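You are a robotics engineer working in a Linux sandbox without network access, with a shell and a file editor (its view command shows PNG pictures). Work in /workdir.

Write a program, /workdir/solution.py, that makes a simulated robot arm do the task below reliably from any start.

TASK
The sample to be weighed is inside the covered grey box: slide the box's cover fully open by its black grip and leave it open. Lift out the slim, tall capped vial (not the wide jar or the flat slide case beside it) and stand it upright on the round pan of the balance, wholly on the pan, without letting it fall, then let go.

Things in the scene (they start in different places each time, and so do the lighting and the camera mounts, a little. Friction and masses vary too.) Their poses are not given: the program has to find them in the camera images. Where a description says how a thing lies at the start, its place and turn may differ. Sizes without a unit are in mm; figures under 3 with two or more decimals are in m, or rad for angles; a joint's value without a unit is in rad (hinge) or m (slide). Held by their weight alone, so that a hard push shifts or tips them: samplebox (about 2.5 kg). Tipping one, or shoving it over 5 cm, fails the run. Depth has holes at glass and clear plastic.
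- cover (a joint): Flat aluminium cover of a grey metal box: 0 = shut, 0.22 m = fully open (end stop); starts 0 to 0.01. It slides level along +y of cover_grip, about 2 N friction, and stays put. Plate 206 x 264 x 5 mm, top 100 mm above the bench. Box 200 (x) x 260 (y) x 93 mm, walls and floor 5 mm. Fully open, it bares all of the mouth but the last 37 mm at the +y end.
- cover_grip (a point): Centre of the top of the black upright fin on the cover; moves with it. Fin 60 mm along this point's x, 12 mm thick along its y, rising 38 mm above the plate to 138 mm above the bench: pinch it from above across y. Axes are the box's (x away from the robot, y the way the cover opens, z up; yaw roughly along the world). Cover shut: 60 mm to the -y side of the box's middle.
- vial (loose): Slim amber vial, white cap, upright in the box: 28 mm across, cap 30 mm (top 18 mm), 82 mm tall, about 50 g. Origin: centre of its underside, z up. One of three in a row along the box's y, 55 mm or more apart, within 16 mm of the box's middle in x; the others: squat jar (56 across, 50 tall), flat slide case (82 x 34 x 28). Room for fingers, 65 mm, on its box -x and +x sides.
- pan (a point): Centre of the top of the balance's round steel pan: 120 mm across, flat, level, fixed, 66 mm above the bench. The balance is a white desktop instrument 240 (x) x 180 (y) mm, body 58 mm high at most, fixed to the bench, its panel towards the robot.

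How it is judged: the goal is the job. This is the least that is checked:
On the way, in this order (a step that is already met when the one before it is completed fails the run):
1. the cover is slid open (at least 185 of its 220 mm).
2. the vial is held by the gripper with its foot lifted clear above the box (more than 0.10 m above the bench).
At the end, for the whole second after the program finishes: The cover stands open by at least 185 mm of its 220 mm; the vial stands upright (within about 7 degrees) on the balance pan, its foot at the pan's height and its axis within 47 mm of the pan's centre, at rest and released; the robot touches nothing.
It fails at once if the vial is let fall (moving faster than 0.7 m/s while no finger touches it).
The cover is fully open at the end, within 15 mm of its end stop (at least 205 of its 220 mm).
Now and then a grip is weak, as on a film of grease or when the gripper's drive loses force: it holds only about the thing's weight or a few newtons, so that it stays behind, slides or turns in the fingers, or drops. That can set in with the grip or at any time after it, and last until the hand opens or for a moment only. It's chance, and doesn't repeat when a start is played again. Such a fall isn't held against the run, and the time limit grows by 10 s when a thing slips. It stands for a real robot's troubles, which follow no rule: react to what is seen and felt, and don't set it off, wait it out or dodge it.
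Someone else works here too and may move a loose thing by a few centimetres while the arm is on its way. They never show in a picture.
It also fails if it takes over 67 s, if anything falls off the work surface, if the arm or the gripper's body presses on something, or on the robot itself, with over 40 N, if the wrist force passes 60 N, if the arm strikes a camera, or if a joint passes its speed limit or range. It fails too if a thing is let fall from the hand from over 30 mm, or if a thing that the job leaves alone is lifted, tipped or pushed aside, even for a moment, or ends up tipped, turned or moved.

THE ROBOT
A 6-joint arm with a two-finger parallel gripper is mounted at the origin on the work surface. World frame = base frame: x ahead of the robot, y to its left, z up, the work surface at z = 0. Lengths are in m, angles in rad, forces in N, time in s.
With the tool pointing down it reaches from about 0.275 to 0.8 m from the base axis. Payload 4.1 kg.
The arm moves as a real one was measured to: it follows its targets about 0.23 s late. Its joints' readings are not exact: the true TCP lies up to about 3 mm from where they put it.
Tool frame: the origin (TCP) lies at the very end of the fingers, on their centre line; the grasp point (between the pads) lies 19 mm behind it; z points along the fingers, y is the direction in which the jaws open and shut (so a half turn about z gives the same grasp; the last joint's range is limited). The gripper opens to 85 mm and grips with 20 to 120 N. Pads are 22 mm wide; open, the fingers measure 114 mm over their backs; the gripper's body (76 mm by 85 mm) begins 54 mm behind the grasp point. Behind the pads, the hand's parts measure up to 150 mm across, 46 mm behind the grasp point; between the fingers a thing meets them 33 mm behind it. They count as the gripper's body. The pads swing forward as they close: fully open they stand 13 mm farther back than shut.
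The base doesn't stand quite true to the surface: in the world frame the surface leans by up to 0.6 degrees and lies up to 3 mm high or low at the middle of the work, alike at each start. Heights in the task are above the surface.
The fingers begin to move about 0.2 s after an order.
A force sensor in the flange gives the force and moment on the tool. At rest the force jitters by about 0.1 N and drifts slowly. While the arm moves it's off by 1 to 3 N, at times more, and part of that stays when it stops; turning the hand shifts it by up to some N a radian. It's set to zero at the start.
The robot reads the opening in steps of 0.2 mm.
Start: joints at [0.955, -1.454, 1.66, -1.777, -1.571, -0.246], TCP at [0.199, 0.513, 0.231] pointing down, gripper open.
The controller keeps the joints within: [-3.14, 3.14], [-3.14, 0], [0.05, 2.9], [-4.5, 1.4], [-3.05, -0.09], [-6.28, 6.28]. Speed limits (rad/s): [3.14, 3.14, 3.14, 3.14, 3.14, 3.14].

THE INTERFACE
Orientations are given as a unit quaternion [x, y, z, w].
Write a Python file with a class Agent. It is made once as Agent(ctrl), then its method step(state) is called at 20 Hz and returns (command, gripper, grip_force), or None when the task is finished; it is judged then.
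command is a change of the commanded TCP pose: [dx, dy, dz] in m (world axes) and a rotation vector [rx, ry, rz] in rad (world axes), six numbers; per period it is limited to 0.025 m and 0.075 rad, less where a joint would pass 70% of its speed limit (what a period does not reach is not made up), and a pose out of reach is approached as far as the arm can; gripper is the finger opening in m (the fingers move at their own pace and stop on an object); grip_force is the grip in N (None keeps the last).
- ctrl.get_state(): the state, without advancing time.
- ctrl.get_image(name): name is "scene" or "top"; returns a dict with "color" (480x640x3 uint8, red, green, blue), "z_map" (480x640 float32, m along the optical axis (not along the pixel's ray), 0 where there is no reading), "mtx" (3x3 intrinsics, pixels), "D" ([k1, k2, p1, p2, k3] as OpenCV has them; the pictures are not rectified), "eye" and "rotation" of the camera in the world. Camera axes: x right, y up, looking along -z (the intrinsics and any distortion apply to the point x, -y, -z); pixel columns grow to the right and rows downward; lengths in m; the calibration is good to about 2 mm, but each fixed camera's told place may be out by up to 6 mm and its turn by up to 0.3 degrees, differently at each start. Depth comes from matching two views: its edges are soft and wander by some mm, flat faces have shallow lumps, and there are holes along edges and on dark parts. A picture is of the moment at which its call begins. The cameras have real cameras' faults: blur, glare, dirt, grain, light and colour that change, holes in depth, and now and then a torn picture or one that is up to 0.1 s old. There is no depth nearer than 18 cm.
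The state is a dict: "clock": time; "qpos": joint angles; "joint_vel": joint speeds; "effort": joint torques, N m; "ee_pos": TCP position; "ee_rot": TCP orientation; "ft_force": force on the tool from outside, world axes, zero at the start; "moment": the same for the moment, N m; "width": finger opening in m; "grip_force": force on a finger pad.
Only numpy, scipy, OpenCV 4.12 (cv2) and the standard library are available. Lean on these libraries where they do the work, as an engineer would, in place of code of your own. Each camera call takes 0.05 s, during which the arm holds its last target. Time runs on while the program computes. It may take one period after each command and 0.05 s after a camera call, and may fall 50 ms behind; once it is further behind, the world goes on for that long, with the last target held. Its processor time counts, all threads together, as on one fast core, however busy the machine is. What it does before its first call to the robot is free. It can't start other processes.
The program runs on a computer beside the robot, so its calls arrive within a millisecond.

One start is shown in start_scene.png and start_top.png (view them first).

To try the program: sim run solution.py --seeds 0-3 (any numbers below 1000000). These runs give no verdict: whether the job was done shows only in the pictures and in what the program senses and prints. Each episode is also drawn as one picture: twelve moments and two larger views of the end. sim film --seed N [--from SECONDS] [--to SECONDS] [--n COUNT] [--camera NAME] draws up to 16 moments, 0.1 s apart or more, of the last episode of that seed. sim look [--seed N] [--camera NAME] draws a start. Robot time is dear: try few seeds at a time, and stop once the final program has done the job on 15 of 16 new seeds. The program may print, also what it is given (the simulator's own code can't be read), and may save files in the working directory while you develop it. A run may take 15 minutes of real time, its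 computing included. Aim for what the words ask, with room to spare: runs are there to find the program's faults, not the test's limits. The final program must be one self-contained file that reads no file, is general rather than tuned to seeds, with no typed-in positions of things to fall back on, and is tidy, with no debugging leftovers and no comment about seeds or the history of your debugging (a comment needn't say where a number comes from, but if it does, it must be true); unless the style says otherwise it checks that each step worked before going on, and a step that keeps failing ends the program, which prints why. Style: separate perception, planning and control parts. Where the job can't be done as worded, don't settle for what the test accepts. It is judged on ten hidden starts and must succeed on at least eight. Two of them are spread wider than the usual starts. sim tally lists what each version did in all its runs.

View /workdir/start_scene.png

View /workdir/start_top.png

```bash
cd /workdir; ls -la; sim --help; sim run --help; sim look --help; sim film --help; nproc; python3 -c "import numpy, scipy, cv2; print(numpy.__version__, scipy.__version__, cv2.__version__)"; python3 -c "import matplotlib"
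```

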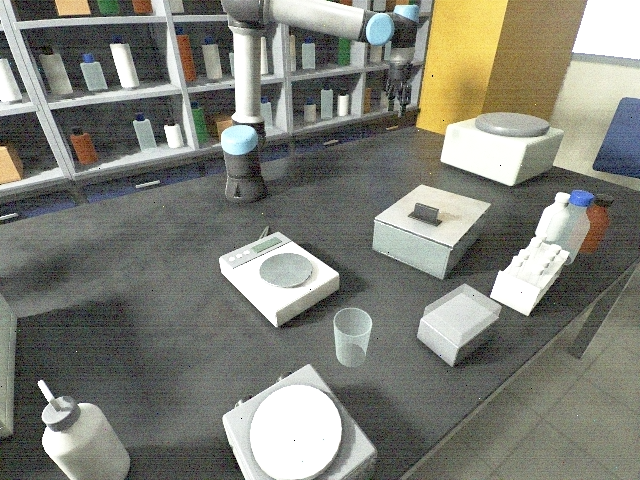

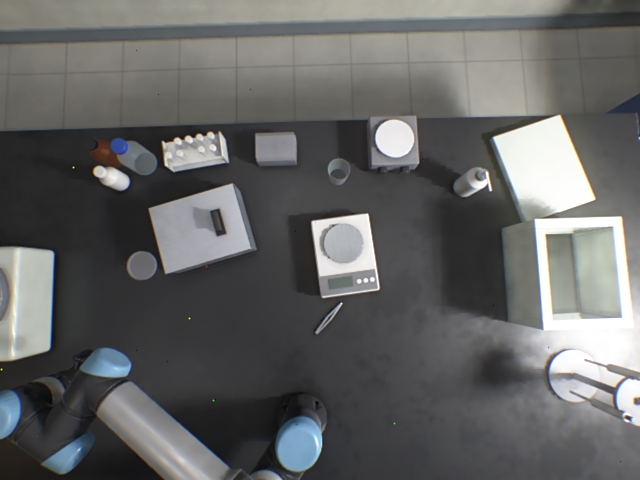

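```text
total 952
drwxr-xr-x  3 agent agent   4096 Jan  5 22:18 .
drwxr-xr-x 23 root  root    4096 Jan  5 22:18 ..
drwxr-xr-x  2 agent agent   4096 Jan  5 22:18 pics
-rw-r--r--  1 agent agent 665852 Jan  1  1970 start_scene.png
-rw-r--r--  1 agent agent 292396 Jan  1  1970 start_top.png
usage: sim [-h] {run,look,film,tally} ...

positional arguments:
  {run,look,film,tally}

options:
  -h, --help            show this help message and exit
usage: sim run [-h] [--seeds SEEDS] [--film] program

positional arguments:
  program

options:
  -h, --help     show this help message and exit
  --seeds SEEDS
  --film
usage: sim look [-h] [--seed SEED] [--camera CAMERA]

options:
  -h, --help       show this help message and exit
  --seed SEED
  --camera CAMERA
usage: sim film [-h] [--seed SEED] [--from START] [--to STOP] [--n N]
                [--camera CAMERA]

options:
  -h, --help       show this help message and exit
  --seed SEED
  --from START
  --to STOP
  --n N
  --camera CAMERA
4
2.3.5 1.16.1 4.12.0
Traceback (most recent call last):
  File "<string>", line 1, in <module>
    import matplotlib
ModuleNotFoundError: No module named 'matplotlib'
```

```bash
cd /workdir; mkdir -p data; cat > cap.py <<'E'
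import numpy as np, pickle, time, os
class Agent:
    def __init__(s, ctrl): s.c=ctrl
    def step(s, st):
        d={n:[s.c.get_image(n) for _ in range(4)] for n in ("top","scene")}
        d['st']=st
        f='/workdir/data/cap_%d.pkl'%(time.time()*1000)
        pickle.dump(d,open(f,'wb'))
        print(f, st)
        for n in ("top","scene"):
            print({k:v for k,v in d[n][0].items() if k not in('color','z_map')})
        return None
E
sim run cap.py --seeds 0-7; ls data pics
```

```text
seed 0: ran (1.7 s)
  peaks (forces smoothed over 0.04 s; joint_speed as a share of its limit): {'wrist_N': 0.02, 'joint_speed': 0.0}
  printed:
    /workdir/data/cap_1799187566678.pkl {'clock': 0.0, 'qpos': array([ 0.9549  , -1.4535  ,  1.660008, -1.777296, -1.5708  , -0.246108]), 'joint_vel': array([ 0.00034955, -0.00016515, -0.00084551, -0.00031286, -0.00048016,
            0.00028724]), 'effort': array([-2.18147825e-01, -2.78079156e+01, -2.27090916e+01, -2.53216193e+00,
           -6.40608871e-03,  2.80642271e-03]), 'ee_pos': array([0.19876578, 0.51280541, 0.23130186]), 'ee_rot': array([ 8.25050930e-01,  5.65058371e-01, -3.26732327e-06,  3.16726789e-06]), 'ft_force': array([0., 0., 0.]), 'moment': array([-4.32450013e-05, -6.08470984e-04,  3.68070426e-04]), 'grip_force': 0.0, 'width': 0.08544}
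    {'mtx': array([[391.58,   0.  , 319.92],
           [  0.  , 391.13, 238.51],
           [  0.  ,   0.  ,   1.  ]]), 'D': array([-0.05389,  0.05909, -0.00084,  0.00067, -0.01916]), 'eye': array([ 0.42190209, -0.07007199,  1.24423078]), 'rotation': array([-0.03220199,  0.03469906,  0.70884294, -0.70377602])}
    {'mtx': array([[338.74,   0.  , 316.53],
           [  0.  , 337.82, 232.51],
           [  0.  ,   0.  ,   1.  ]]), 'D': array([ 0.057, -0.05 ,  0.   ,  0.   ,  0.   ]), 'eye': array([ 1.04385624, -0.40422784,  0.57682159]), 'rotation': array([0.39185727, 0.21259264, 0.42553002, 0.78751283])}
seed 1: ran (1.7 s)
  peaks (forces smoothed over 0.04 s; joint_speed as a share of its limit): {'wrist_N': 0.02, 'joint_speed': 0.0}
  printed:
    /workdir/data/cap_1799187566639.pkl {'clock': 0.0, 'qpos': array([ 0.9549  , -1.4535  ,  1.659996, -1.777308, -1.5708  , -0.246096]), 'joint_vel': array([-1.07016481e-04,  1.56696966e-04, -7.48130825e-04, -6.55575973e-05,
            7.90326874e-04,  8.63324122e-04]), 'effort': array([-2.16626877e-01, -2.78171127e+01, -2.27056202e+01, -2.53112034e+00,
            1.34432369e-03,  6.53232929e-03]), 'ee_pos': array([0.19877013, 0.51281155, 0.23130886]), 'ee_rot': array([ 8.25054321e-01,  5.65053420e-01,  7.98694589e-06, -9.97067594e-07]), 'ft_force': array([0., 0., 0.]), 'moment': array([0.00705252, 0.00470141, 0.00265747]), 'grip_force': 0.0, 'width': 0.08544}
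    {'mtx': array([[391.58,   0.  , 319.92],
           [  0.  , 391.13, 238.51],
           [  0.  ,   0.  ,   1.  ]]), 'D': array([-0.05389,  0.05909, -0.00084,  0.00067, -0.01916]), 'eye': array([ 0.40454509, -0.05947562,  1.26540127]), 'rotation': array([-0.03702746,  0.03655953,  0.7132397 , -0.69898605])}
    {'mtx': array([[338.74,   0.  , 316.53],
           [  0.  , 337.82, 232.51],
           [  0.  ,   0.  ,   1.  ]]), 'D': array([ 0.057, -0.05 ,  0.   ,  0.   ,  0.   ]), 'eye': array([ 1.04637884, -0.4256849 ,  0.53845244]), 'rotation': array([0.41557448, 0.21398947, 0.4079408 , 0.78427716])}
seed 2: ran (1.7 s)
  peaks (forces smoothed over 0.04 s; joint_speed as a share of its limit): {'wrist_N': 0.02, 'joint_speed': 0.0}
  printed:
    /workdir/data/cap_1799187566577.pkl {'clock': 0.0, 'qpos': array([ 0.9549  , -1.4535  ,  1.660008, -1.777296, -1.5708  , -0.246096]), 'joint_vel': array([-0.00018935, -0.00025552,  0.00023552,  0.00020014,  0.00047041,
           -0.00019824]), 'effort': array([-2.18122629e-01, -2.78232952e+01, -2.27093657e+01, -2.53230175e+00,
           -5.76967588e-03, -5.05127730e-03]), 'ee_pos': array([0.19876578, 0.51280541, 0.23130186]), 'ee_rot': array([ 8.25054321e-01,  5.65053420e-01, -3.26730427e-06,  3.16728749e-06]), 'ft_force': array([0., 0., 0.]), 'moment': array([-0.00010826,  0.00102458,  0.00077263]), 'grip_force': 0.0, 'width': 0.08544}
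    {'mtx': array([[391.58,   0.  , 319.92],
           [  0.  , 391.13, 238.51],
           [  0.  ,   0.  ,   1.  ]]), 'D': array([-0.05389,  0.05909, -0.00084,  0.00067, -0.01916]), 'eye': array([ 0.41601161, -0.04251438,  1.27061074]), 'rotation': array([ 0.02573798, -0.04450632, -0.70046374,  0.71183375])}
    {'mtx': array([[338.74,   0.  , 316.53],
           [  0.  , 337.82, 232.51],
           [  0.  ,   0.  ,   1.  ]]), 'D': array([ 0.057, -0.05 ,  0.   ,  0.   ,  0.   ]), 'eye': array([ 1.06306362, -0.39808706,  0.56244799]), 'rotation': array([0.38734948, 0.22542271, 0.42692245, 0.78541849])}
seed 3: ran (1.7 s)
  peaks (forces smoothed over 0.04 s; joint_speed as a share of its limit): {'wrist_N': 0.02, 'joint_speed': 0.0}
  printed:
    /workdir/data/cap_1799187566318.pkl {'clock': 0.0, 'qpos': array([ 0.9549  , -1.4535  ,  1.659996, -1.777296, -1.5708  , -0.246096]), 'joint_vel': array([-2.98081445e-04,  3.70191813e-04, -1.12075850e-04,  3.31563057e-04,
           -6.00763725e-05, -4.31909325e-05]), 'effort': array([-2.23992869e-01, -2.78336823e+01, -2.27109458e+01, -2.52443306e+00,
           -2.45998217e-03, -1.00487154e-03]), 'ee_pos': array([0.19876824, 0.51280887, 0.23130766]), 'ee_rot': array([8.25054321e-01, 5.65053420e-01, 2.35982081e-06, 1.08510995e-06]), 'ft_force': array([0., 0., 0.]), 'moment': array([-0.00555206,  0.00086961,  0.00423248]), 'grip_force': 0.0, 'width': 0.08544}
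    {'mtx': array([[391.58,   0.  , 319.92],
           [  0.  , 391.13, 238.51],
           [  0.  ,   0.  ,   1.  ]]), 'D': array([-0.05389,  0.05909, -0.00084,  0.00067, -0.01916]), 'eye': array([ 0.42904749, -0.05931164,  1.27144804]), 'rotation': array([ 0.02738844, -0.02159345, -0.69848149,  0.71477773])}
    {'mtx': array([[338.74,   0.  , 316.53],
           [  0.  , 337.82, 232.51],
           [  0.  ,   0.  ,   1.  ]]), 'D': array([ 0.057, -0.05 ,  0.   ,  0.   ,  0.   ]), 'eye': array([ 1.06229653, -0.41352634,  0.56374574]), 'rotation': array([0.3925767 , 0.21836299, 0.42441617, 0.78617559])}
seed 4: ran (1.7 s)
  peaks (forces smoothed over 0.04 s; joint_speed as a share of its limit): {'wrist_N': 0.02, 'joint_speed': 0.0}
  printed:
    /workdir/data/cap_1799187574077.pkl {'clock': 0.0, 'qpos': array([ 0.9549  , -1.4535  ,  1.659996, -1.777296, -1.5708  , -0.246096]), 'joint_vel': array([-5.27632287e-05,  1.96654073e-04, -3.72125992e-04, -3.32788101e-04,
           -2.34378536e-04,  4.44290360e-04]), 'effort': array([-2.19345794e-01, -2.78287370e+01, -2.27109772e+01, -2.52952038e+00,
           -1.20421231e-02, -3.83712433e-03]), 'ee_pos': array([0.19876824, 0.51280887, 0.23130766]), 'ee_rot': array([8.25054321e-01, 5.65053420e-01, 2.35982081e-06, 1.08510995e-06]), 'ft_force': array([0., 0., 0.]), 'moment': array([ 0.00098489, -0.00184208,  0.00862001]), 'grip_force': 0.0, 'width': 0.08544}
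    {'mtx': array([[391.58,   0.  , 319.92],
           [  0.  , 391.13, 238.51],
           [  0.  ,   0.  ,   1.  ]]), 'D': array([-0.05389,  0.05909, -0.00084,  0.00067, -0.01916]), 'eye': array([ 0.40562511, -0.07257469,  1.26879737]), 'rotation': array([ 0.04286427, -0.03286416, -0.70211933,  0.71000778])}
    {'mtx': array([[338.74,   0.  , 316.53],
           [  0.  , 337.82, 232.51],
           [  0.  ,   0.  ,   1.  ]]), 'D': array([ 0.057, -0.05 ,  0.   ,  0.   ,  0.   ]), 'eye': array([ 1.05986529, -0.38844387,  0.56337495]), 'rotation': array([0.40321194, 0.22866199, 0.42380612, 0.77815307])}
seed 5: ran (1.7 s)
  peaks (forces smoothed over 0.04 s; joint_speed as a share of its limit): {'wrist_N': 0.02, 'joint_speed': 0.0}
  printed:
    /workdir/data/cap_1799187574458.pkl {'clock': 0.0, 'qpos': array([ 0.9549  , -1.4535  ,  1.659996, -1.777308, -1.5708  , -0.246108]), 'joint_vel': array([ 0.0001988 ,  0.00073711, -0.00050621, -0.00062736,  0.00027384,
            0.00027686]), 'effort': array([-2.18652037e-01, -2.78415917e+01, -2.27180022e+01, -2.52628770e+00,
           -1.39245664e-02,  3.26625288e-03]), 'ee_pos': array([0.19877013, 0.51281155, 0.23130886]), 'ee_rot': array([ 8.25050930e-01,  5.65058371e-01,  7.98695188e-06, -9.97019673e-07]), 'ft_force': array([0., 0., 0.]), 'moment': array([-0.00829582, -0.00291773, -0.00070775]), 'grip_force': 0.0, 'width': 0.08544}
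    {'mtx': array([[391.58,   0.  , 319.92],
           [  0.  , 391.13, 238.51],
           [  0.  ,   0.  ,   1.  ]]), 'D': array([-0.05389,  0.05909, -0.00084,  0.00067, -0.01916]), 'eye': array([ 0.414435  , -0.04764265,  1.25637961]), 'rotation': array([-0.02501725,  0.03859955,  0.71171205, -0.70096375])}
    {'mtx': array([[338.74,   0.  , 316.53],
           [  0.  , 337.82, 232.51],
           [  0.  ,   0.  ,   1.  ]]), 'D': array([ 0.057, -0.05 ,  0.   ,  0.   ,  0.   ]), 'eye': array([ 1.05008809, -0.41644864,  0.56266472]), 'rotation': array([0.40377401, 0.20974251, 0.42155689, 0.78438792])}
seed 6: ran (1.7 s)
  peaks (forces smoothed over 0.04 s; joint_speed as a share of its limit): {'wrist_N': 0.02, 'joint_speed': 0.0}
  printed:
    /workdir/data/cap_1799187574508.pkl {'clock': 0.0, 'qpos': array([ 0.9549  , -1.4535  ,  1.659996, -1.777296, -1.5708  , -0.246096]), 'joint_vel': array([-0.00033753,  0.00060955, -0.00013569, -0.00038492, -0.00014116,
            0.00049355]), 'effort': array([-2.21526752e-01, -2.78294773e+01, -2.27098297e+01, -2.52294765e+00,
            9.42701528e-04,  3.13718439e-03]), 'ee_pos': array([0.19876824, 0.51280887, 0.23130766]), 'ee_rot': array([8.25054321e-01, 5.65053420e-01, 2.35982081e-06, 1.08510995e-06]), 'ft_force': array([0., 0., 0.]), 'moment': array([ 0.00102608, -0.0055517 ,  0.0038281 ]), 'grip_force': 0.0, 'width': 0.08544}
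    {'mtx': array([[391.58,   0.  , 319.92],
           [  0.  , 391.13, 238.51],
           [  0.  ,   0.  ,   1.  ]]), 'D': array([-0.05389,  0.05909, -0.00084,  0.00067, -0.01916]), 'eye': array([ 0.44161805, -0.07363783,  1.25862603]), 'rotation': array([ 0.02654837, -0.02885707, -0.70199729,  0.71109933])}
    {'mtx': array([[338.74,   0.  , 316.53],
           [  0.  , 337.82, 232.51],
           [  0.  ,   0.  ,   1.  ]]), 'D': array([ 0.057, -0.05 ,  0.   ,  0.   ,  0.   ]), 'eye': array([ 1.04546607, -0.41003483,  0.56935771]), 'rotation': array([0.40063063, 0.21212989, 0.41577837, 0.78843158])}
seed 7: ran (1.7 s)
  peaks (forces smoothed over 0.04 s; joint_speed as a share of its limit): {'wrist_N': 0.02, 'joint_speed': 0.0}
  printed:
    /workdir/data/cap_1799187574557.pkl {'clock': 0.0, 'qpos': array([ 0.9549  , -1.4535  ,  1.659996, -1.777308, -1.5708  , -0.246108]), 'joint_vel': array([-2.43883884e-04,  6.52505939e-05, -1.49445535e-04,  2.13806385e-05,
            6.17816062e-04, -9.44046518e-05]), 'effort': array([-2.19527912e-01, -2.78215696e+01, -2.27155145e+01, -2.51625885e+00,
           -1.11438585e-02, -9.75295023e-03]), 'ee_pos': array([0.19877013, 0.51281155, 0.23130886]), 'ee_rot': array([ 8.25050930e-01,  5.65058371e-01,  7.98695188e-06, -9.97019673e-07]), 'ft_force': array([0., 0., 0.]), 'moment': array([ 0.00654226, -0.00228035, -0.00604049]), 'grip_force': 0.0, 'width': 0.08544}
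    {'mtx': array([[391.58,   0.  , 319.92],
           [  0.  , 391.13, 238.51],
           [  0.  ,   0.  ,   1.  ]]), 'D': array([-0.05389,  0.05909, -0.00084,  0.00067, -0.01916]), 'eye': array([ 0.40122868, -0.06892071,  1.24945117]), 'rotation': array([ 0.04291396, -0.03293158, -0.69575761,  0.71623687])}
    {'mtx': array([[338.74,   0.  , 316.53],
           [  0.  , 337.82, 232.51],
           [  0.  ,   0.  ,   1.  ]]), 'D': array([ 0.057, -0.05 ,  0.   ,  0.   ,  0.   ]), 'eye': array([ 1.03782992, -0.42145305,  0.53784684]), 'rotation': array([0.40224619, 0.22205901, 0.40170679, 0.79216125])}
8 run
data:
cap_1799187566318.pkl
cap_1799187566577.pkl
cap_1799187566639.pkl
cap_1799187566678.pkl
cap_1799187574077.pkl
cap_1799187574458.pkl
cap_1799187574508.pkl
cap_1799187574557.pkl

pics:
```

```bash
cd /workdir/data; i=0; for t in 566678 566639 566577 566318 574077 574458 574508 574557; do mv cap_1799187$t.pkl s$i.pkl; i=$((i+1)); done; cd ..
cat > v.py <<'E'
import pickle,numpy as np,cv2
from scipy.spatial.transform import Rotation as R
def cloud(im):
    u,v=np.meshgrid(np.arange(640.),np.arange(480.))
    n=cv2.undistortPoints(np.stack([u,v],-1).reshape(-1,1,2),im['mtx'],im['D']).reshape(480,640,2)
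    r=np.dstack([n[...,0],-n[...,1],-np.ones((480,640))])@R.from_quat(im['rotation']).as_matrix().T
    return im['eye']+r*im['z_map'][...,None]
def hm(im,lo=-.01,hi=.15):
    P=cloud(im);h=cv2.applyColorMap(np.clip((P[...,2]-lo)/(hi-lo)*255,0,255).astype('u1'),cv2.COLORMAP_TURBO);h[im['z_map']==0]=0;return h
if __name__=='__main__':
    D=[pickle.load(open(f'data/s{i}.pkl','rb')) for i in range(8)]
    for n in('top','scene'):
        t=[d[n][0]['color'][...,::-1] for d in D]
        cv2.imwrite(f'pics/{n}.png',np.vstack([np.hstack(t[i:i+3]) for i in (0,3,5)]))
    cv2.imwrite('pics/h.png',np.vstack([np.hstack([cv2.resize(hm(D[i][n][0]),None,fx=1.5,fy=1.5,interpolation=0) for n in('top','scene')]) for i in (0,1)]))
E
python3 v.py
```

View /workdir/pics/top.png

View /workdir/pics/scene.png

View /workdir/pics/h.png

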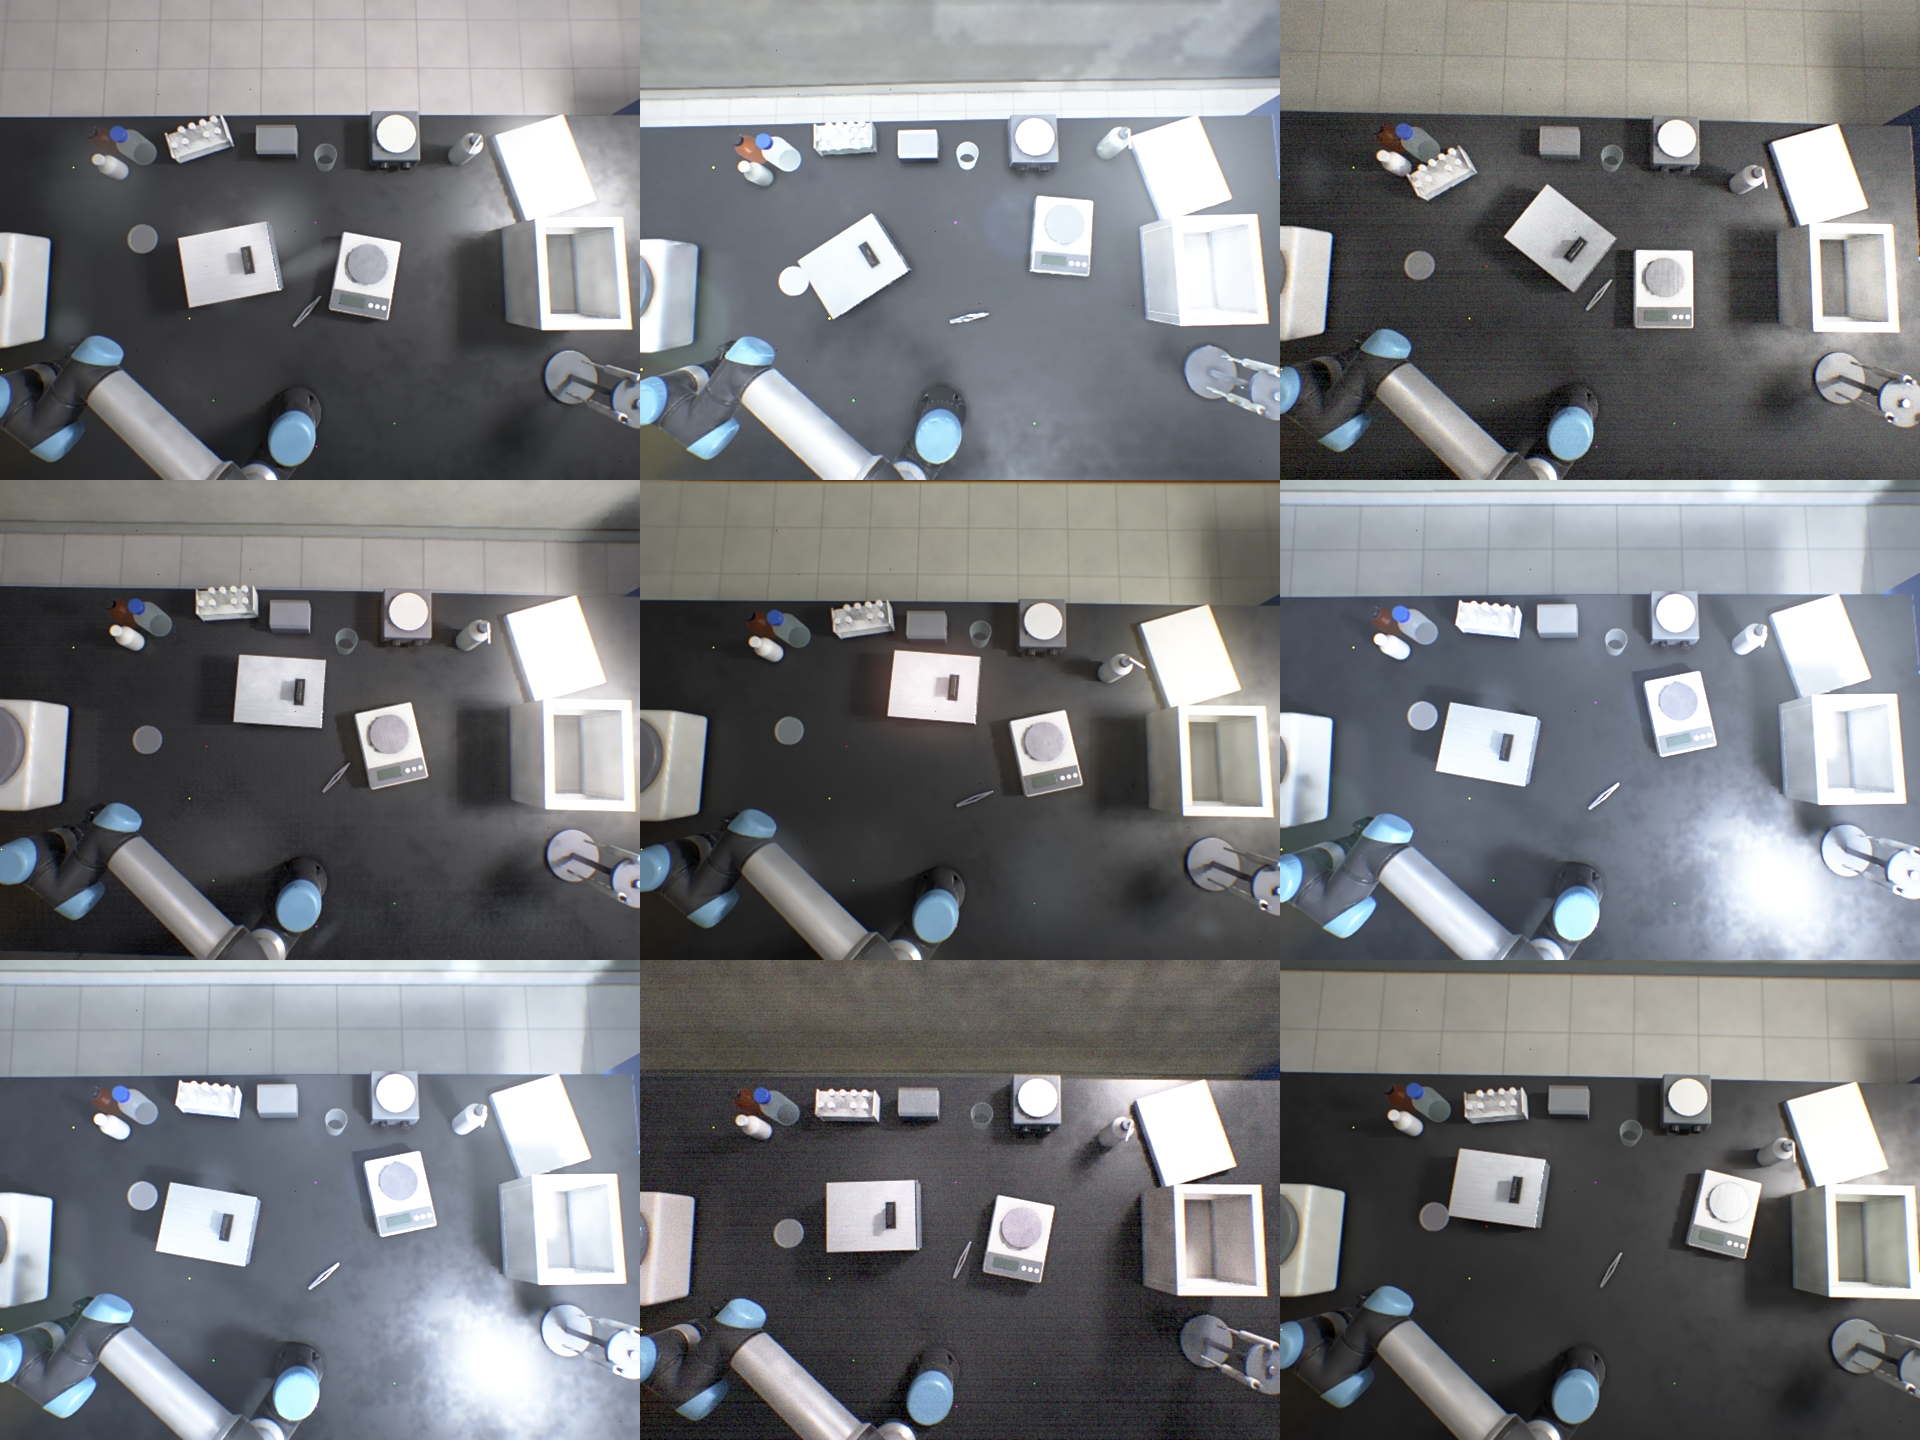

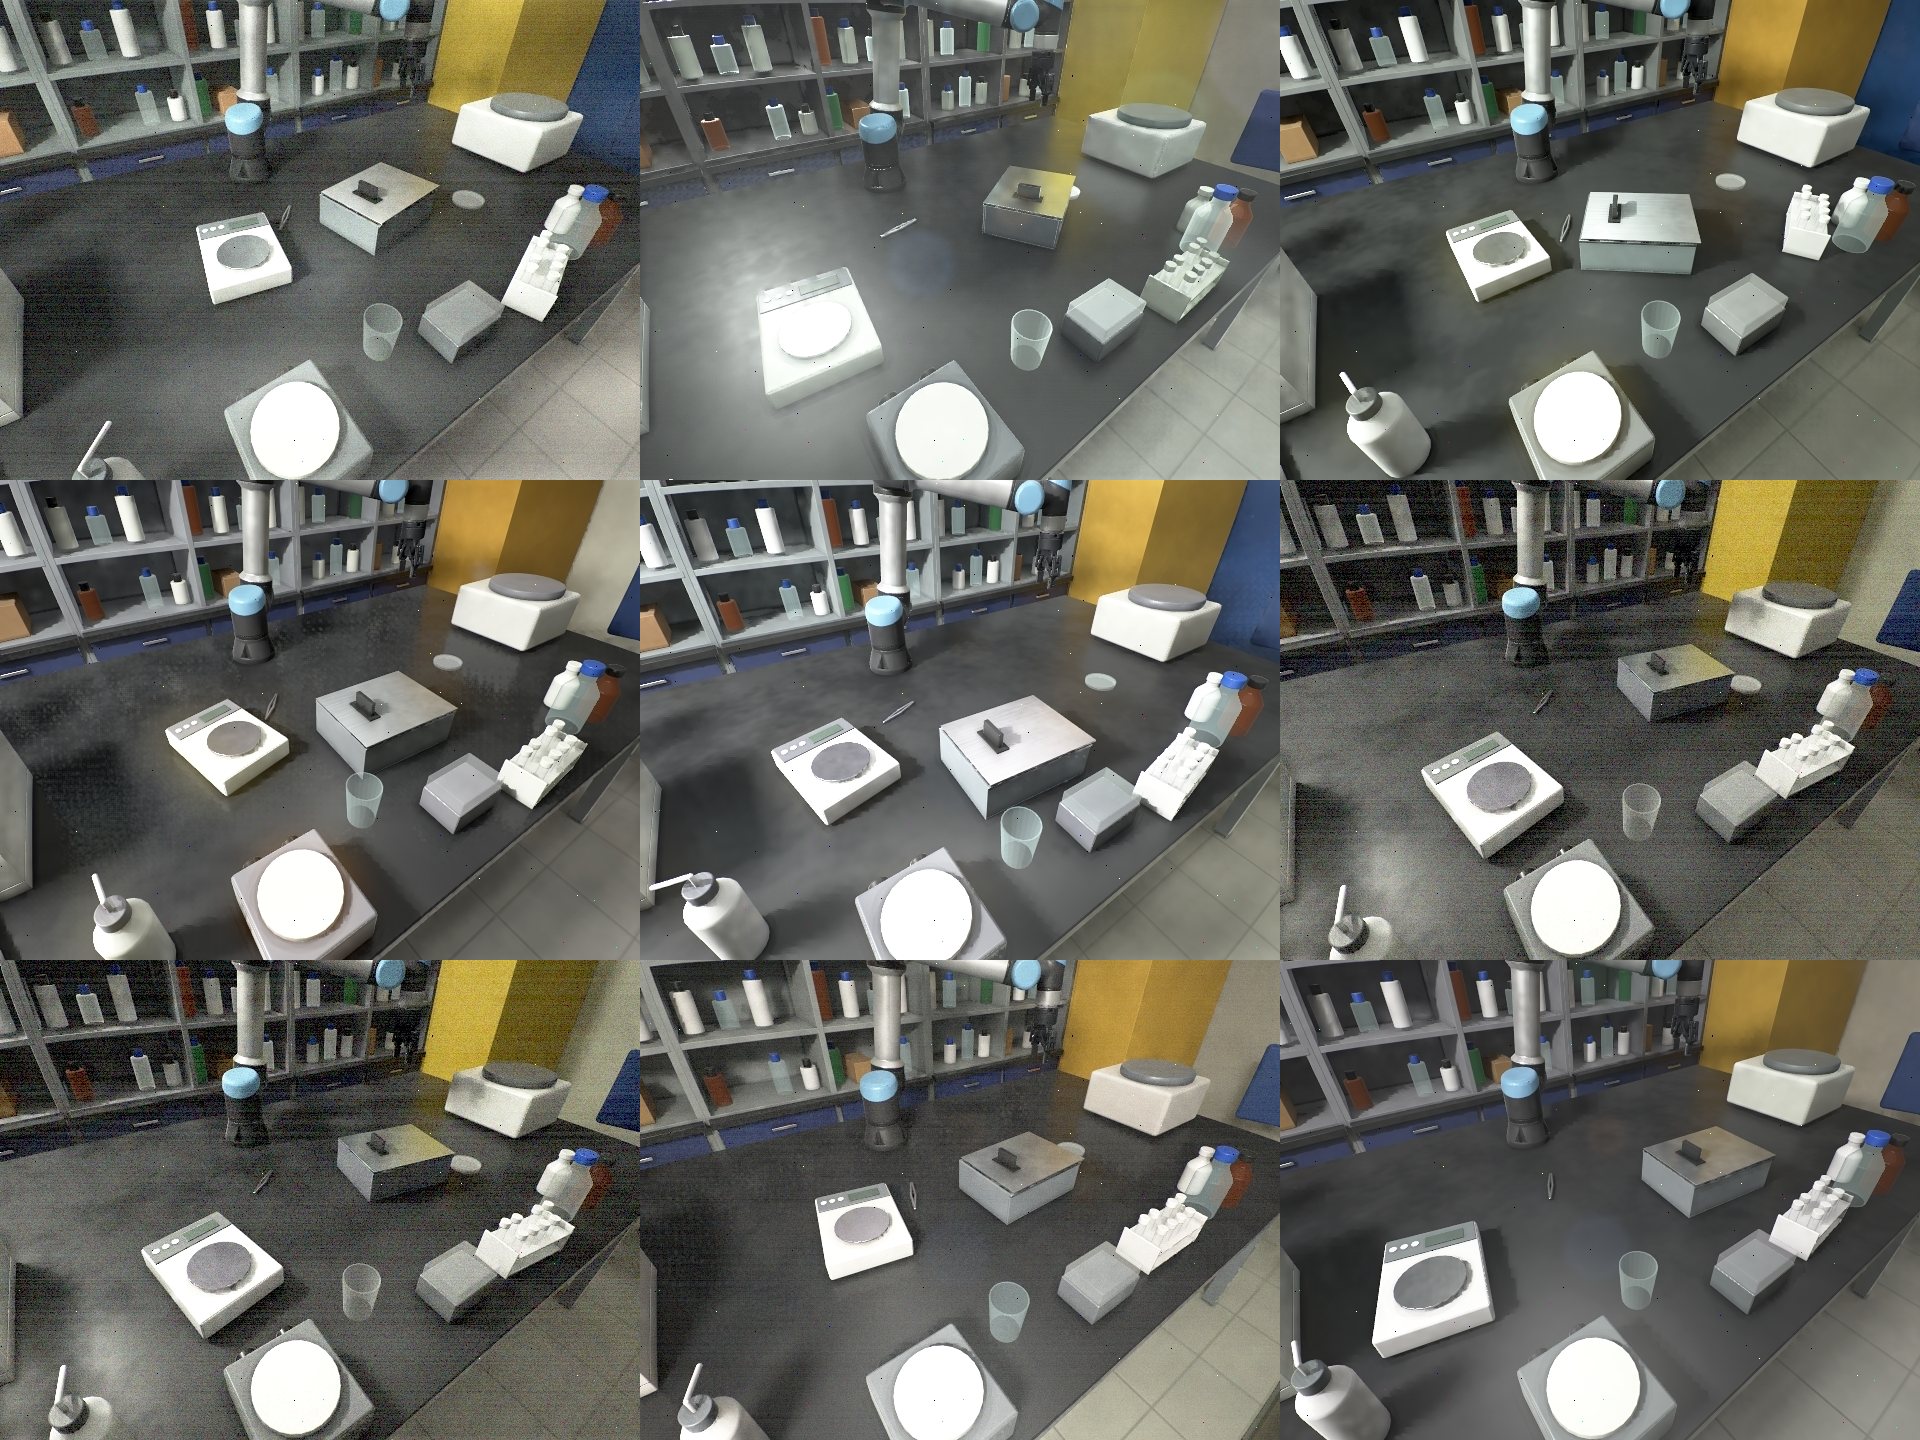

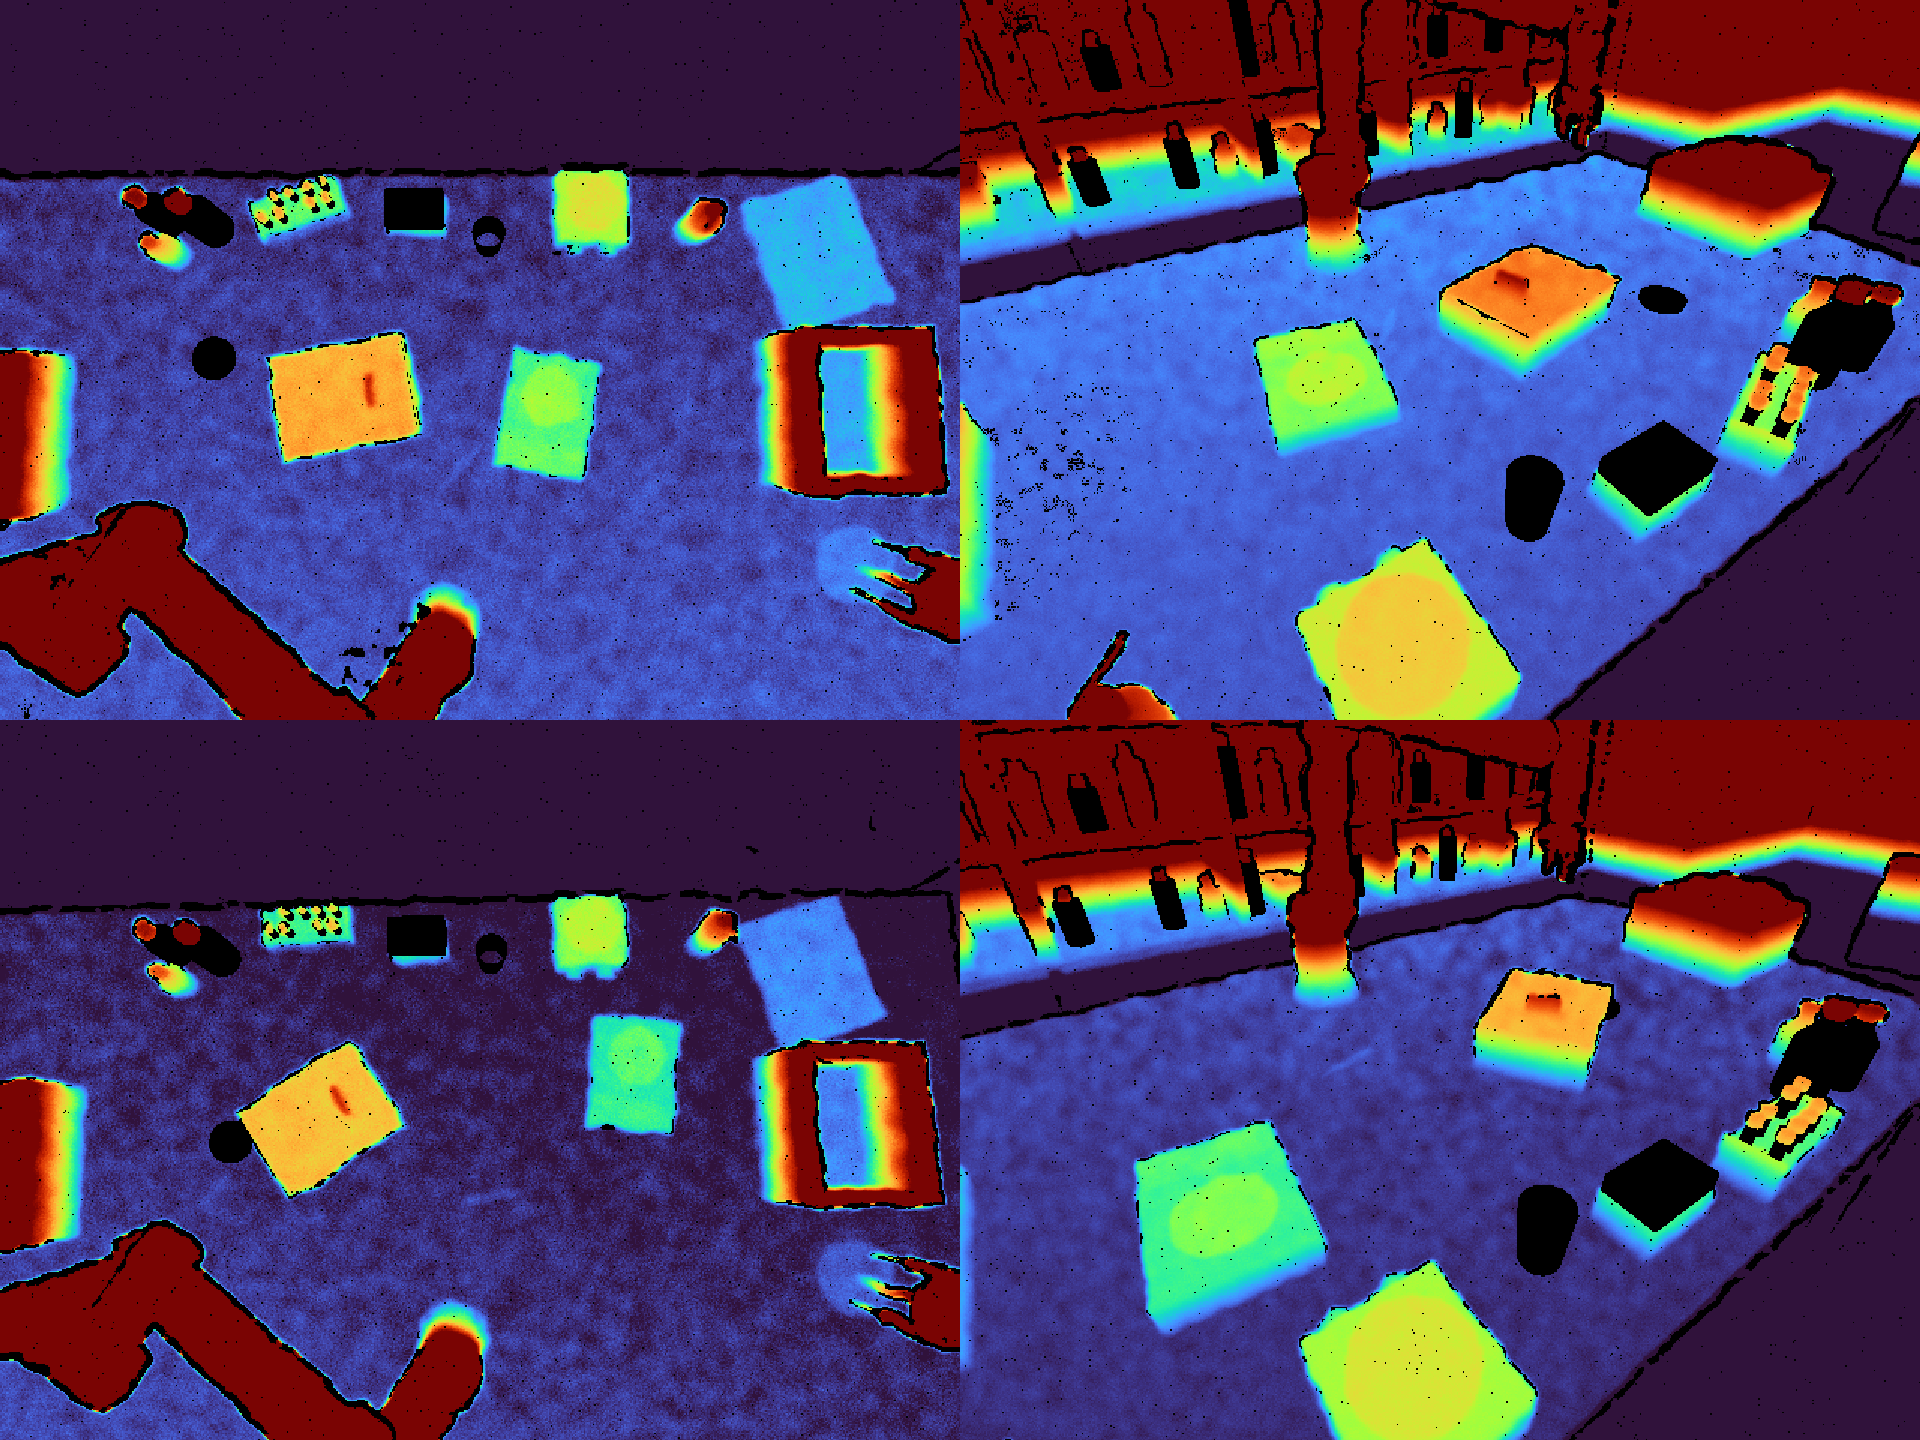

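```bash
cd /workdir; cat > v2.py <<'E'
from v import *
D=[pickle.load(open(f'data/s{i}.pkl','rb')) for i in range(8)]
rows=[]
for i,d in enumerate(D):
    row=[]
    for n in('top','scene'):
        im=dict(d[n][0]); Z=np.array([x['z_map'] for x in d[n]]); 
        P=cloud(im); ok=(im['z_map']>0)&(abs(P[...,2])<.025)&(P[...,0]>.1)&(P[...,0]<.85)&(abs(P[...,1])<.6)
        p=P[ok];A=np.c_[p[:,:2]-[.5,0],np.ones(len(p))];k=np.ones(len(p),bool)
        for t in(.01,.006,.005,.005):
            c=np.linalg.lstsq(A[k],p[k,2],rcond=None)[0];r=p[:,2]-A@c;k=abs(r)<t
        o=ok&(Z>0).all(0)
        print(i,n,np.round(np.degrees(c[:2]),2),round(c[2]*1e3,1),'res',round(r[k].std()*1e3,2),'temporal',round(np.median(Z[:,o].std(0,ddof=1))*1e3,2))
        h=P[...,2]-((P[...,:2]-[.5,0])@c[:2]+c[2])
        m=(im['z_map']>0)&(h<.2)
        g=np.zeros((250,480,3),'u1');ii=((.8-P[...,0])/.002).astype(int);jj=((.48-P[...,1])/.002).astype(int)
        m&=(ii>=0)&(ii<250)&(jj>=0)&(jj<480)
        o=np.argsort(h[m]);H=np.full((250,480),-1.,'f4');H[ii[m][o],jj[m][o]]=h[m][o]
        H=np.where(H<-.5,cv2.dilate(H,np.ones((2,2))),H)
        g=cv2.applyColorMap(np.clip((H-.03)/.11*255,0,255).astype('u1'),cv2.COLORMAP_TURBO);g[H<-.5]=0
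        row.append(g)
    rows.append(np.hstack(row))
cv2.imwrite('pics/h.png',np.hstack([np.vstack(rows[:4]),np.vstack(rows[4:])]))
E
python3 v2.py
```

View /workdir/pics/h.png

```text
0 top [-0.46  0.02] -0.1 res 2.4 temporal 2.42
0 scene [-0.65  0.17] 9.7 res 1.66 temporal 1.41
1 top [-0.51  0.22] -7.0 res 2.44 temporal 2.51
1 scene [-0.36  0.12] -1.2 res 1.64 temporal 1.46
2 top [-0.22 -0.05] 1.4 res 2.45 temporal 2.5
2 scene [-0.36  0.24] 2.4 res 1.64 temporal 1.46
3 top [-0.37 -0.25] 4.6 res 2.44 temporal 2.49
3 scene [-0.32 -0.15] -0.1 res 1.71 temporal 1.5
4 top [-0.45 -0.06] -5.7 res 2.44 temporal 2.51
4 scene [-0.56  0.  ] 6.1 res 1.71 temporal 1.49
5 top [-0.39 -0.02] 0.2 res 2.43 temporal 2.45
5 scene [-0.52 -0.19] 0.7 res 1.65 temporal 1.46
6 top [-0.37 -0.29] -3.8 res 2.44 temporal 2.48
6 scene [-0.29 -0.06] 1.2 res 1.65 temporal 1.43
7 top [-0.19 -0.13] 1.9 res 2.43 temporal 2.42
7 scene [-0.56  0.  ] 3.8 res 1.62 temporal 1.43
```

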